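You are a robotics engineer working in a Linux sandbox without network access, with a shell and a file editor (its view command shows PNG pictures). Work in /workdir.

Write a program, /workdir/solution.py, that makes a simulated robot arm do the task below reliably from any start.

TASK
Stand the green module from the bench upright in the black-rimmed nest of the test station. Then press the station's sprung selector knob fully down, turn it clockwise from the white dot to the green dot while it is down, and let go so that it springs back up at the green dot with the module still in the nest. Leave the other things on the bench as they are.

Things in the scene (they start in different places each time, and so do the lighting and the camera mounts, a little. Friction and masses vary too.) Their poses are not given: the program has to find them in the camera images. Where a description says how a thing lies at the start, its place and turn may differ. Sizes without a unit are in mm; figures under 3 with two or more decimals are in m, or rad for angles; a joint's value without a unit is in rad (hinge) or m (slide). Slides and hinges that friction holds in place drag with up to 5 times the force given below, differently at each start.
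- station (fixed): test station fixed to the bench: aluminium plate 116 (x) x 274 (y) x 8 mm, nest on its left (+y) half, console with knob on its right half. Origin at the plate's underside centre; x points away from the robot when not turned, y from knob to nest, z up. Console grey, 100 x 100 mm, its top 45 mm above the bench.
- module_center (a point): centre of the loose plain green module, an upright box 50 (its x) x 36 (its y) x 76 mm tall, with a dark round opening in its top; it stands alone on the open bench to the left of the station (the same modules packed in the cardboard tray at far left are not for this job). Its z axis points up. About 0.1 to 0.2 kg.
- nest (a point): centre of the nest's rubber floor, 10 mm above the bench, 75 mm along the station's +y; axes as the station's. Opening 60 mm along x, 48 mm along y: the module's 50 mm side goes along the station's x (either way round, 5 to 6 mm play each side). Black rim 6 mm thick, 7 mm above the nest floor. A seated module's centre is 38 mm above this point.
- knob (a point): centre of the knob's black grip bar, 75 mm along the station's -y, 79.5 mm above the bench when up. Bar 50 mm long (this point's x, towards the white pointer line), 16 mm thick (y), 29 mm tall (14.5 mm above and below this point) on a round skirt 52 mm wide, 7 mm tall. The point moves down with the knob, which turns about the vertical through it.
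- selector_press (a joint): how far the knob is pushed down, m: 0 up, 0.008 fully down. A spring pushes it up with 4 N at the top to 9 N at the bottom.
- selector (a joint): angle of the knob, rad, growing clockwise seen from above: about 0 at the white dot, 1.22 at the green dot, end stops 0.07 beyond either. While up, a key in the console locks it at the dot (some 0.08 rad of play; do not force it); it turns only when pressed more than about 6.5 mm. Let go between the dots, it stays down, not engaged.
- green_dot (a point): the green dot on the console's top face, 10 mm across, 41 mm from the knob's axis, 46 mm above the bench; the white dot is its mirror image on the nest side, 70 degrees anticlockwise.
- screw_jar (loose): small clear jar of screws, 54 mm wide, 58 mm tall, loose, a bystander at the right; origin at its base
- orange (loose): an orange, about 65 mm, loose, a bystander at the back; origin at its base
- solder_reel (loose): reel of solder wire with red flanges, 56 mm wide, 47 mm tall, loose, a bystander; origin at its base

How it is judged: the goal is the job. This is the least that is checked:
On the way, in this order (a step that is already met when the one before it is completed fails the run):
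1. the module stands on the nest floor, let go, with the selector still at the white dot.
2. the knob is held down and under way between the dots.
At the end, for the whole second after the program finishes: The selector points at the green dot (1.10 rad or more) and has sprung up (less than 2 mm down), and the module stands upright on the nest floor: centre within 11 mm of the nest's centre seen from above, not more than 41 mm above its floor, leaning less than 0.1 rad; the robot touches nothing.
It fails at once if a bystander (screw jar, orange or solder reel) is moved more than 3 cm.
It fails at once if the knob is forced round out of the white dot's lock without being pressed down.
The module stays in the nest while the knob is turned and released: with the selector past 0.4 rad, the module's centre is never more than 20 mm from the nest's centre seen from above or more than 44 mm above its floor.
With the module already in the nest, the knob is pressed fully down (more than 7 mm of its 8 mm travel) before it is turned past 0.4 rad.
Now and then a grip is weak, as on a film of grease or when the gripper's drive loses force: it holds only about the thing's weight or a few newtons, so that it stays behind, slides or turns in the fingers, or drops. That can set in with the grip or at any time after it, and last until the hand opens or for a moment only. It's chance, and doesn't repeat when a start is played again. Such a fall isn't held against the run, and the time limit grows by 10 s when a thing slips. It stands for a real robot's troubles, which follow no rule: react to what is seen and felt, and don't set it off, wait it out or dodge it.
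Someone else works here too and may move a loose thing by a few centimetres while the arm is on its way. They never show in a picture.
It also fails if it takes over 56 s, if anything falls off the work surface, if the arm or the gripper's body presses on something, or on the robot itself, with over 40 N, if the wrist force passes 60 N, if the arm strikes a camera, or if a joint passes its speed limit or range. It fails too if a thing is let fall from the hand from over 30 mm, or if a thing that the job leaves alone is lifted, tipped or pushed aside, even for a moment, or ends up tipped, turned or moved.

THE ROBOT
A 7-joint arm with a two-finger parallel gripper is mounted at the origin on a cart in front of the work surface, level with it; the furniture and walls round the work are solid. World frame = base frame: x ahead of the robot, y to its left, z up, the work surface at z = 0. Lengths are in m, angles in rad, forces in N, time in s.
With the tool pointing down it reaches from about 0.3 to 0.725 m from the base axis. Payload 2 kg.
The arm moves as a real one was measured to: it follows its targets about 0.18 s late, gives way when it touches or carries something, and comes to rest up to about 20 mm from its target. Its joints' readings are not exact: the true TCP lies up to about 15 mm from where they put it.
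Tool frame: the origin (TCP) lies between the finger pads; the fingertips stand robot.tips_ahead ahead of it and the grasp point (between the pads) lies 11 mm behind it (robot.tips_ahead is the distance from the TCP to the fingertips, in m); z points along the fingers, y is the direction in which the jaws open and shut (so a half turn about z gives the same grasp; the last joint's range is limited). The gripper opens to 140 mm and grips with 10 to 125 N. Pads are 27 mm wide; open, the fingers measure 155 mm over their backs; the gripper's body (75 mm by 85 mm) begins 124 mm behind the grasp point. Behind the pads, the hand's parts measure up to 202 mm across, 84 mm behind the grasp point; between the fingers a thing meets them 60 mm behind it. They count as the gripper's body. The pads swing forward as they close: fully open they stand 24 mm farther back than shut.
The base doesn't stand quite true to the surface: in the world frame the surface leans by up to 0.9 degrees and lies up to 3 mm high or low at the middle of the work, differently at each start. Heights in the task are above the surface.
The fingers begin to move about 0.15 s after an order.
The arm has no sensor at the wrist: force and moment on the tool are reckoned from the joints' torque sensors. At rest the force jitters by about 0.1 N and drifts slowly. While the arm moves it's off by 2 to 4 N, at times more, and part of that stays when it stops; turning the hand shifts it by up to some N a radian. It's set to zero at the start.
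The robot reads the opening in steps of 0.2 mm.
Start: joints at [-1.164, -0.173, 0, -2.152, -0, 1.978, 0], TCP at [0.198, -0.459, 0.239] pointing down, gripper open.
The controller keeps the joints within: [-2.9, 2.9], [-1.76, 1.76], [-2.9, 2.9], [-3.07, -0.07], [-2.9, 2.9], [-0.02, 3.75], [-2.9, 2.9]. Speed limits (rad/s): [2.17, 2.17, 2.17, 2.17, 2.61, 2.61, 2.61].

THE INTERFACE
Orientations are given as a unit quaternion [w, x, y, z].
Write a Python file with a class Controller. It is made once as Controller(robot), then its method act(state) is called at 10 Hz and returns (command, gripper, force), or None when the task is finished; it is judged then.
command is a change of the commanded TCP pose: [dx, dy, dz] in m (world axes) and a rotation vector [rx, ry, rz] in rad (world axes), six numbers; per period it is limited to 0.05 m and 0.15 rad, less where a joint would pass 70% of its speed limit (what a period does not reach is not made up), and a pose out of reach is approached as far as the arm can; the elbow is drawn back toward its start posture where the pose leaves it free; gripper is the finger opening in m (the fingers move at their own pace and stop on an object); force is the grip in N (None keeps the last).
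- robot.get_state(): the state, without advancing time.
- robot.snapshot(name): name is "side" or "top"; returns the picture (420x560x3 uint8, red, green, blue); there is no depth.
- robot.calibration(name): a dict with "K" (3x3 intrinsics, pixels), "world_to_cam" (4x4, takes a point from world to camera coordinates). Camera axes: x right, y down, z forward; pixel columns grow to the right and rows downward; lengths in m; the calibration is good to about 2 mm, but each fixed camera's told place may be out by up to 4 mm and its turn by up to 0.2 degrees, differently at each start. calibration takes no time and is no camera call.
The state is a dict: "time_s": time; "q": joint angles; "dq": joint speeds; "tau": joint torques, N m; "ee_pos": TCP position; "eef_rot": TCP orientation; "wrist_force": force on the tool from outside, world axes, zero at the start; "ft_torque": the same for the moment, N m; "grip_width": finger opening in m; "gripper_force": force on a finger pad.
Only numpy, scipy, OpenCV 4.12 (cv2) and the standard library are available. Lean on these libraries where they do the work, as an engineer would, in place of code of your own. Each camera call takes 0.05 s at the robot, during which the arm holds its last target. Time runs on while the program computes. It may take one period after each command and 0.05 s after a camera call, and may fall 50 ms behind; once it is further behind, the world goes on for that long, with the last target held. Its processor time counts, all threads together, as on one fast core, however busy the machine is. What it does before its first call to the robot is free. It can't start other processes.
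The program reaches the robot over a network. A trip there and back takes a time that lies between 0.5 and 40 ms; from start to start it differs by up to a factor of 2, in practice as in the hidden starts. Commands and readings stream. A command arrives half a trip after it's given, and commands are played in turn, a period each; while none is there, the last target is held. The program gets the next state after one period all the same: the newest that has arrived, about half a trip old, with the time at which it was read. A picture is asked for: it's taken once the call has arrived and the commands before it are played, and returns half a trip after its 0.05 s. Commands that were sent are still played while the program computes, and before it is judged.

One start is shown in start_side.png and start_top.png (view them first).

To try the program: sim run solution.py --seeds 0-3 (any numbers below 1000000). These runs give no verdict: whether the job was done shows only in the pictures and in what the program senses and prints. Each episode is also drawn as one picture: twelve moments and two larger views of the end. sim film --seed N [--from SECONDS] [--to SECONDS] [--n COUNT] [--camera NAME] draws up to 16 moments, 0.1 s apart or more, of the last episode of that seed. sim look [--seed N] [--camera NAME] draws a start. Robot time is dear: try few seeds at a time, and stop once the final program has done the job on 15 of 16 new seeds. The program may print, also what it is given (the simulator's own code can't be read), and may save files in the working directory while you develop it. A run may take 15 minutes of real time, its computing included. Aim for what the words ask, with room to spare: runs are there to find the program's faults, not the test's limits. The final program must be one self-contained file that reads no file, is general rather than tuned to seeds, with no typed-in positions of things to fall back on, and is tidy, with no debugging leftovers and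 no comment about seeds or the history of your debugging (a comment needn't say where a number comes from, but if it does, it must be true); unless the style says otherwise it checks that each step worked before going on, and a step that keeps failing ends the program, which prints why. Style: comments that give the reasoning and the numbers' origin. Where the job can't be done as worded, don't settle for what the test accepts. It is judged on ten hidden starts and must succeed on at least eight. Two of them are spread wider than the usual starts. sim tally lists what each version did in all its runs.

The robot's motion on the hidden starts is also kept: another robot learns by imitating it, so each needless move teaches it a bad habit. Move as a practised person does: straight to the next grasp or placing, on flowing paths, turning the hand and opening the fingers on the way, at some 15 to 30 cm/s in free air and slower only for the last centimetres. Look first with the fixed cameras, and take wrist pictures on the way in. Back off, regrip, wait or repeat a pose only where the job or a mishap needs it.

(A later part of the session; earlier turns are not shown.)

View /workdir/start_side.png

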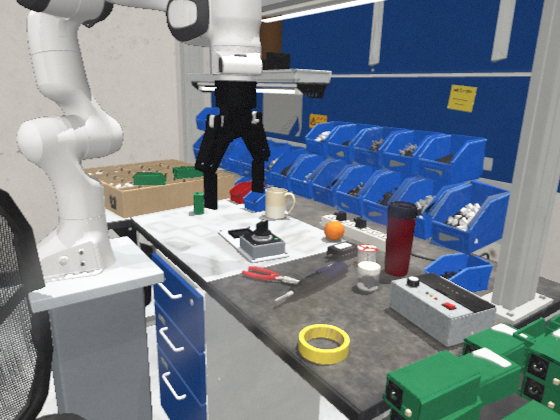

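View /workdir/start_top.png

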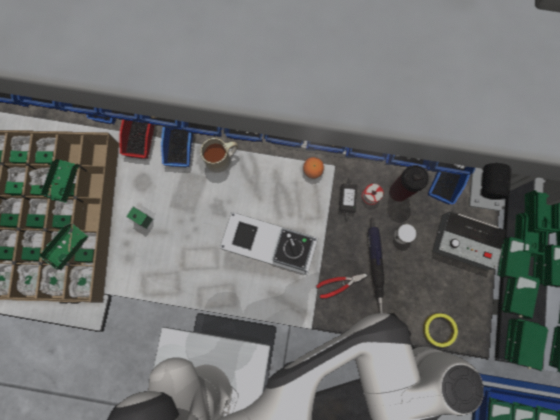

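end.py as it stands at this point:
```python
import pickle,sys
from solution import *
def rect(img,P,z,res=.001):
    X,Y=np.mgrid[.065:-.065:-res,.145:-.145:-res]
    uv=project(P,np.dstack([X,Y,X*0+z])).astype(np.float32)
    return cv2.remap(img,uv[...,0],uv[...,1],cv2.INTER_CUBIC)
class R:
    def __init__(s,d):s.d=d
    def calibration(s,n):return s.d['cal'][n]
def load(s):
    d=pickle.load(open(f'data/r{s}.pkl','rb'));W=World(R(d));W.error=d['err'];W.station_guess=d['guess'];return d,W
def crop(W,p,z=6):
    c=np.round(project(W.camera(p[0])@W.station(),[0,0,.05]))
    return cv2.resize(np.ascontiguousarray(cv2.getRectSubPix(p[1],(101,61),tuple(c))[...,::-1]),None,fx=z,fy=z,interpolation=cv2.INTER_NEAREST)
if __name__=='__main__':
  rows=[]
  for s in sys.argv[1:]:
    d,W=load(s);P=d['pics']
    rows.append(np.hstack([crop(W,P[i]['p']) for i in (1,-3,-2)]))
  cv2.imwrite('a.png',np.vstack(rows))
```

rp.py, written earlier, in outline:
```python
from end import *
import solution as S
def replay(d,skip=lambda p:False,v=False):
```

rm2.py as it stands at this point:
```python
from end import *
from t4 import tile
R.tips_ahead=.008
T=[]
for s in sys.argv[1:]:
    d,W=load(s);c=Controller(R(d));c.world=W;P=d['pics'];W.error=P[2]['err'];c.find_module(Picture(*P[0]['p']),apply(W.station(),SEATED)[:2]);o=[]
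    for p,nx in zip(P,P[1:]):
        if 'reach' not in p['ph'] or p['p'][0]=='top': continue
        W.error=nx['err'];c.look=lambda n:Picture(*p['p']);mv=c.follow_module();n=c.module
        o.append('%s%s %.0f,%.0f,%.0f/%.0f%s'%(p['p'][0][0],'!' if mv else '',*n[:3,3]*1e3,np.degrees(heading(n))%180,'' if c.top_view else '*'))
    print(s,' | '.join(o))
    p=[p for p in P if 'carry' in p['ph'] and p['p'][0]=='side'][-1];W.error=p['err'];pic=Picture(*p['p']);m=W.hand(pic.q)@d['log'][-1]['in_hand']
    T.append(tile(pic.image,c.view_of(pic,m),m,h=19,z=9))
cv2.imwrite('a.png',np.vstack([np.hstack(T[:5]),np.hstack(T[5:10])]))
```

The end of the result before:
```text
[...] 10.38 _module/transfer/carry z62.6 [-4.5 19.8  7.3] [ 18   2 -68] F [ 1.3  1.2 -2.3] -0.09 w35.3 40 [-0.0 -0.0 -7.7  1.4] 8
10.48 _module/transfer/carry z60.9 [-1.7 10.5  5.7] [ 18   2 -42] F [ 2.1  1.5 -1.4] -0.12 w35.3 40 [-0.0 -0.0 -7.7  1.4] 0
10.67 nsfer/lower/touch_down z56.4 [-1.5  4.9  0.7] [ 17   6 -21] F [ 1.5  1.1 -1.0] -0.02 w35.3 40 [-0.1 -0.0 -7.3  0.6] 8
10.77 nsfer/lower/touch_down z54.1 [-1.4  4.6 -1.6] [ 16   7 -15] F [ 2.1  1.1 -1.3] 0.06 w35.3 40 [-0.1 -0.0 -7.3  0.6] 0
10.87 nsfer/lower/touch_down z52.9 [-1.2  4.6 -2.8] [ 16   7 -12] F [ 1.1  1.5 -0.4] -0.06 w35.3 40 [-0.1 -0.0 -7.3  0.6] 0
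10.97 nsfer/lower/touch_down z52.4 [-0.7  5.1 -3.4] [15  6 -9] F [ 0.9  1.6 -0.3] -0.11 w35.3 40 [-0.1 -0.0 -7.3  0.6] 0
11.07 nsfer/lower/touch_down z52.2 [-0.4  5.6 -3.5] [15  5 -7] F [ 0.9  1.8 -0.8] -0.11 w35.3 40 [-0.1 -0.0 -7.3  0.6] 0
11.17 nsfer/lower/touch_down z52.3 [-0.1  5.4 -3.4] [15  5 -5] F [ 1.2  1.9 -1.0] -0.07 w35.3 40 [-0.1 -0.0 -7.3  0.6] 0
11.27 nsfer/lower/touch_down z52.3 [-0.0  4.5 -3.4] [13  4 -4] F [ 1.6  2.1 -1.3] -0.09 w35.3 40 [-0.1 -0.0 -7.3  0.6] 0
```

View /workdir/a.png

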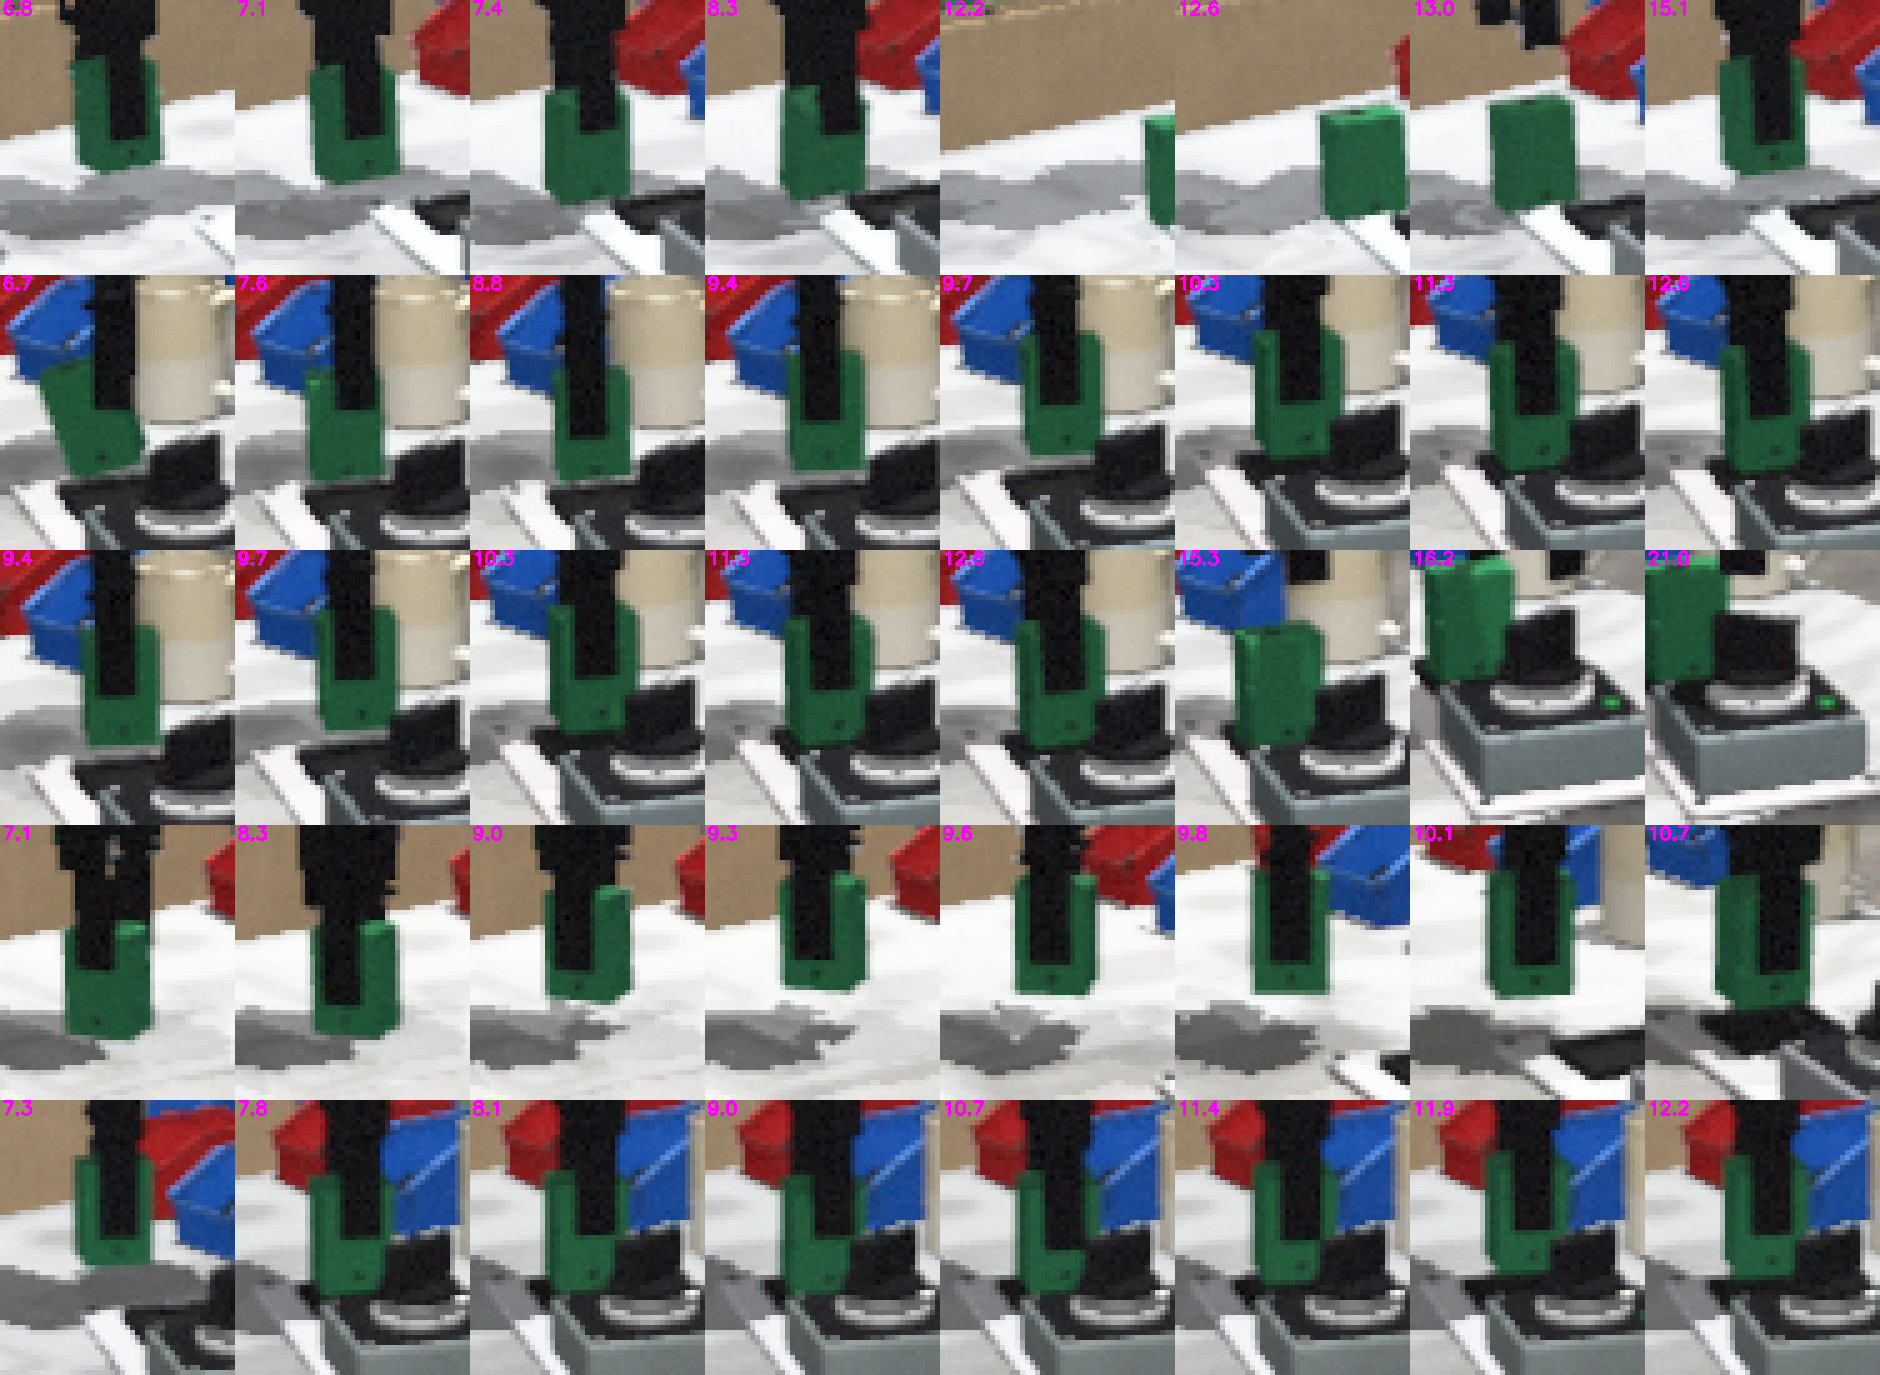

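```bash
cd /workdir; cp keep/* data/; cat > pl.py <<'E'
from end import *
rows=[]
for s in sys.argv[1:]:
    d,W=load(s);L=d['log'];t=np.array([l['st']['time_s'] for l in L]);V=np.array([jacobian(l['st']['q'])@l['st']['dq'] for l in L]);im=np.full((170,1700,3),255,np.uint8)
    for k in range(19):cv2.line(im,(k*90,0),(k*90,170),(220,220,220))
    for k in (.1,.2,.3):cv2.line(im,(0,int(165-k*400)),(1700,int(165-k*400)),(220,220,220))
    for y,c in((np.linalg.norm(V[:,:3],axis=1)*400,(0,0,255)),(abs(V[:,5])*80,(0,160,0)),(np.array([l['hand'][2,3] for l in L])*650,(255,0,0))):cv2.polylines(im,[np.int32(np.c_[t*90,165-y])],False,c,1,cv2.LINE_AA)
    cv2.putText(im,s,(1650,20),0,.6,(0,0,0));rows.append(im)
cv2.imwrite('a.png',np.vstack(rows))
E
python3 pl.py 12 13 14 15 16 17 18 19; python3 - <<'E'
from rp import *
for s in (15,19,14):
    d=load(s)[0];e,W=replay(d,skip=lambda p:p['p'][0]=='side' and p['p'][3]<.05,v=True);print(e,d['res'],W.error*1e3)
E
python3 rm2.py 18 19 12 13 14 15 16 17 2 5
```

View /workdir/a.png

```text
s0.1[-0.3 -0.3] s0.5[-0.3 -0.2] t0.9-- s1.3[0.3 0.4] t1.7[ 0.0 -0.0] s2.0[ 0.4 -0.0] t2.4[-1.9 -1.3] s2.8[0.2 0.5] s3.2[-0.4  0.1] s3.6[ 0.6 -0.9] s4.0[-0.2  0.4] tH6.8[6.7 1.9]
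[ 0.1 -2.0] [-0.6 -0.4  1.2 -0.0  0.2  0.5 -0.7  0.3  0.4 -0.5  0.1 -0.4 -0.3 -0.4 -0.3 -0.3  0.3  0.3 -1.0 -1.0  0.6 -0.2 -5.8 -2.2  0.1  0.2 -0.6 -0.1  0.4 -1.0 -0.4  0.3  2.0  1.0  0.4 -0.2  6.7  2.4  0.1  2.4] [  2.7   3.3  -3.8  -3.7  18.1 -17.6   0.0   0.4   1.5  -1.7  -0.3  -1.0   0.0  -0.2   2.0  -0.0  -0.9  -0.8   0.0  -1.8   9.8  -0.8   4.7  -1.5  -6.2]
s0.1[ 0.3 -0.5] s0.5[-0.1 -0.5] t0.9-- s1.2[-0.5  0.9] t1.6[0.8 0.3] s2.0[0.6 0.0] t2.3[-4.9 -1.0] s2.7[-0.2  0.2] t3.1[-0.8 -0.2] s3.4[ 0.2 -0.3] s3.8[-1.0  1.1] s4.2[ 0.6 -0.5] s4.5[0.5 0.3] tH7.6[4.5 1.9]
[ 0.4 -0.6] [-0.3 -0.2  0.1 -0.3  0.4  0.2 -0.3  0.3 -0.2 -0.6  0.1 -0.1  0.3 -0.5 -0.1 -0.5 -0.5  0.8  0.3 -0.1  0.5 -0.1 -6.5 -1.3 -0.3  0.1 -3.4 -0.4  0.0 -0.4 -1.1  1.0  0.4 -0.5  0.3  0.4  2.0  1.5  0.2 -0.5  2.8  0.9  0.4
  0.7] [ 3.8  3.8 -1.9 -7.1 15.4 -9.8  0.0 -1.0  0.2  0.3  0.2 -2.1  0.4 -0.5  0.7 -0.2  1.2 -0.7  0.1 -1.0  4.3 -1.1  0.7  0.4  4.1]
s0.1[0.0 0.1] s0.5[ 0.0 -0.2] t0.8-- s1.2[ 0.1 -0.0] t1.6-- s1.9[-0.4 -0.8] t2.3[ 0.4 -0.3] s2.7[0.3 0.5] t3.0[-0.1  0.1] s3.4[ 0.1 -0.3] s3.8[-0.2  0.7] s4.2[0.5 0.1] tH7.8[-0.2  0.5]
[1.4 0.4] [-0.1 -0.2  0.9 -0.4 -0.1  0.2 -1.0 -0.4 -0.2 -0.2  0.4  0.4  0.0  0.1  0.1 -0.1  0.1 -0.0 -0.5 -0.8  0.5 -0.3  0.1  0.6 -0.0 -0.1 -0.0 -0.2 -0.3  0.8  0.5  0.3 -0.1  0.4  0.1 -0.7 -0.3  0.1  0.3  0.0] [ 2.1  2.4  1.8 -5.9 11.9 -8.2  0.0 -2.3  1.2  0.1 -1.2 -1.3  0.6 -1.2  2.3 -0.3 -0.1 -1.2 -0.4 -0.6 -5.4 -2.1  4.4 -3.7 -8.9]
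18 s 558,259,38/57 | s 558,259,38/57 | s 558,259,38/57 | s 558,257,41/57 | s! 589,274,41/57* | s 589,274,41/57* | s 587,271,41/58* | s 587,270,41/58*
19 s 502,273,41/160 | s 502,272,40/159 | s 504,271,40/159 | s 503,273,39/158 | s 503,272,39/158 | s 503,272,38/158 | s 503,272,38/158 | s 503,272,37/158
12 s 395,175,38/138 | s 395,175,38/138 | s 398,173,38/138 | s 397,172,37/138 | s 396,171,37/139 | s 396,171,37/139 | s 397,171,37/139
13 s 407,268,40/10 | s 407,268,40/10 | s 409,266,40/10 | s 408,267,40/10 | s! 390,241,40/10* | s 390,240,40/10* | s 390,240,40/10*
14 s 457,228,39/99 | s 457,228,38/99 | s 458,227,38/99 | s 459,226,38/100 | s 459,225,37/100 | s 459,225,37/100 | s 459,225,36/100
15 s 581,69,39/115 | s 582,68,39/115 | s 585,71,38/115 | s 585,71,38/115 | s 585,71,38/115 | s 585,71,38/115 | s 585,71,38/115
16 s 400,144,39/124 | s 400,144,39/124 | s 402,145,39/125 | s! 421,140,39/125* | s 422,141,39/125* | s 421,139,39/125* | s 421,140,39/125*
17 s 558,287,40/23 | s 558,287,40/23 | s 561,287,41/23 | s 562,288,40/23 | s 561,286,40/23 | s 561,285,41/23 | s 561,285,40/23 | s 561,286,40/23
2 s 522,226,41/14 | s 522,225,42/14 | s 524,227,41/14 | s! 539,215,41/14* | s 538,213,41/14*
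5 s 506,181,40/140 | s 506,179,41/140 | s 508,179,40/141 | s 507,179,38/141 | s 507,180,38/141
```

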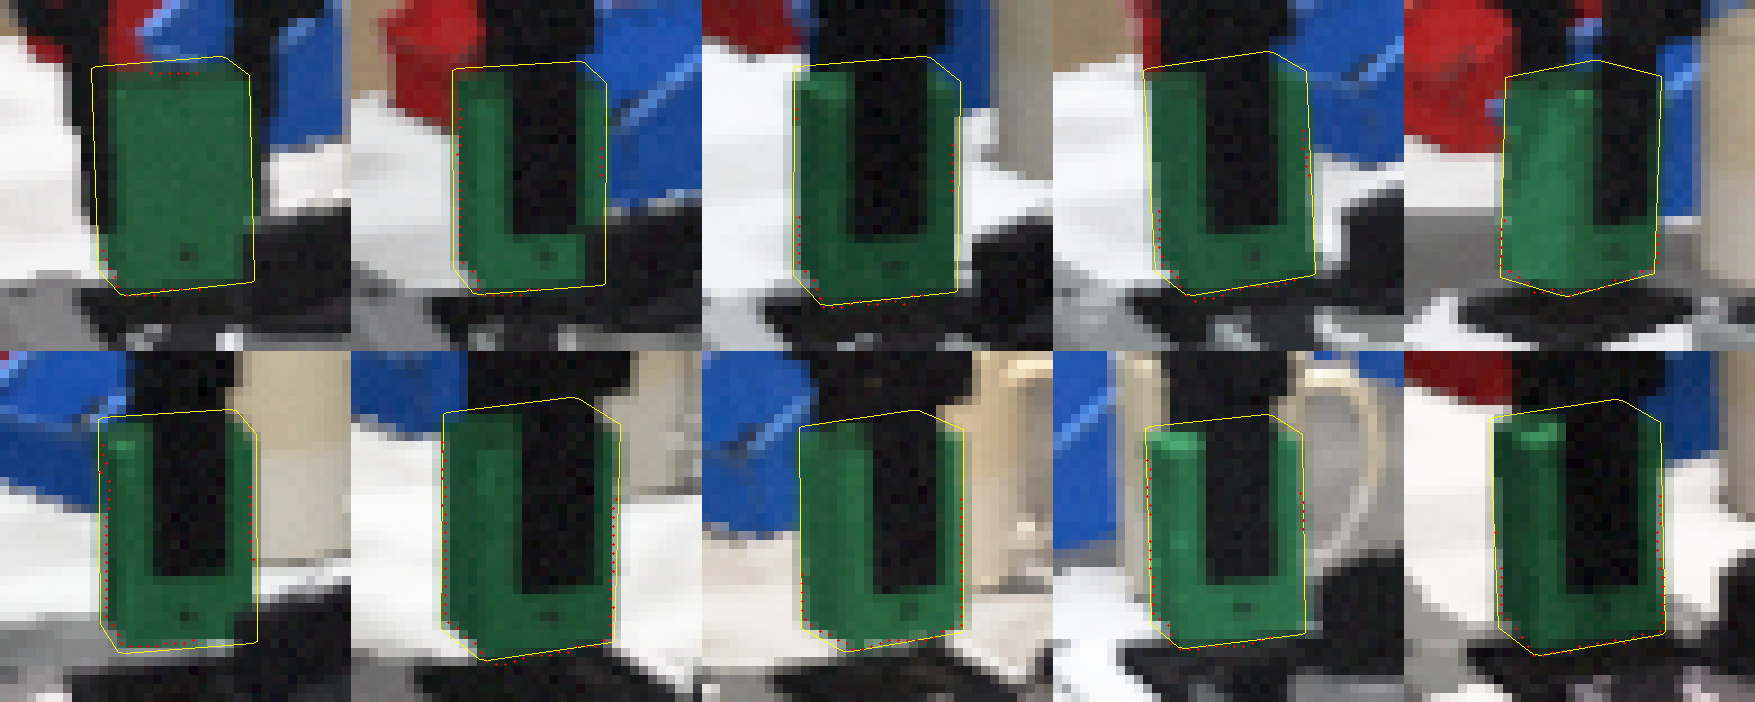

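```bash
cd /workdir; python3 pl.py 12 13 14 15 16 17 18 19; mv a.png b.png; python3 - <<'E'
from rp import *
rows=[]
for s in (15,19,17,18):
    d,W=load(s);T=[];c=Controller(R(d));c.world=W
    for p in d['pics'][2:-2]:
        if p['p'][0]!='top' or not c.cap_in_view(p['p'][2]):continue
        P=W.camera('top')@W.hand(p['p'][2]);u=project(P,WRIST_CAP);ce=np.round(u.mean(0));r=match_outline(p['p'][1],*outline([u],[]),3,.45)
        l=min(d['log'],key=lambda l:abs(l['st']['time_s']-p['t']));print(s,round(p['t'],3),(jacobian(l['st']['q'])@l['st']['dq'])[:3]*1e3,r and r[0])
        im=cv2.resize(np.ascontiguousarray(cv2.getRectSubPix(p['p'][1],(61,61),tuple(ce))[...,::-1]),None,fx=5,fy=5,interpolation=cv2.INTER_NEAREST)
        for a in u:cv2.circle(im,tuple(np.int32((a-ce+30)*5+2.5).tolist()),1,(0,255,0),-1)
        T.append(im)
    rows.append(np.hstack((T+[im*0]*5)[:5]))
cv2.imwrite('a.png',np.vstack(rows))
E
```

View /workdir/a.png

View /workdir/b.png

```text
15 0.917 [ 73.3  78.7 -22.5] [-1.4 -1.6]
15 1.667 [182.2 240.7 -47.2] [0.2 0.3]
15 2.433 [226.2 318.2 -60.8] [2.5 0.9]
15 6.775 [ -68.9 -130.8    9.9] [-0.8 -0.4]
15 10.117 [ -75.6 -211.6   -3.8] [-3.0 -1.0]
19 0.867 [ 35.8  67.7 -14.3] [-0.8 -0.7]
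19 1.6 [102.1 230.9 -32.4] [-0.1  0.0]
19 2.333 [136.4 315.0 -47.2] [2.7 0.6]
19 3.067 [135.4 333.8 -36.9] [1.4 0.2]
19 7.567 [  -6.2 -170.8    1.9] [-0.8 -0.6]
19 10.533 [ -73.7 -213.8  -14.5] [-1.1 -0.4]
17 0.883 [ 30.3  61.2 -13.9] [-0.7 -0.8]
17 1.625 [115.7 223.1 -29.0] [-0.1 -0.0]
17 2.367 [156.6 309.4 -42.8] [0.7 0.4]
17 3.1 [153.5 318.5 -35.7] [-0.2  0.0]
17 3.842 [110.3 227.9 -28.3] [-0.1 -1.0]
17 8.25 [  -9.3 -123.5   -2.7] [-0.5  0.0]
17 11.258 [ -25.8 -213.0  -14.1] None
18 0.883 [ 41.6  67.8 -14.3] [-1.9 -0.9]
18 1.642 [124.8 235.3 -31.7] [0.1 0.3]
18 2.392 [153.4 318.5 -45.9] [0.0 0.1]
18 3.15 [158.6 317.2 -39.0] [0.8 0.0]
18 8.025 [ -75.9 -157.6   -3.6] [-0.2 -0.2]
18 13.333 [ -9.0 -34.1  -0.9] [-0.6 -0.4]
```

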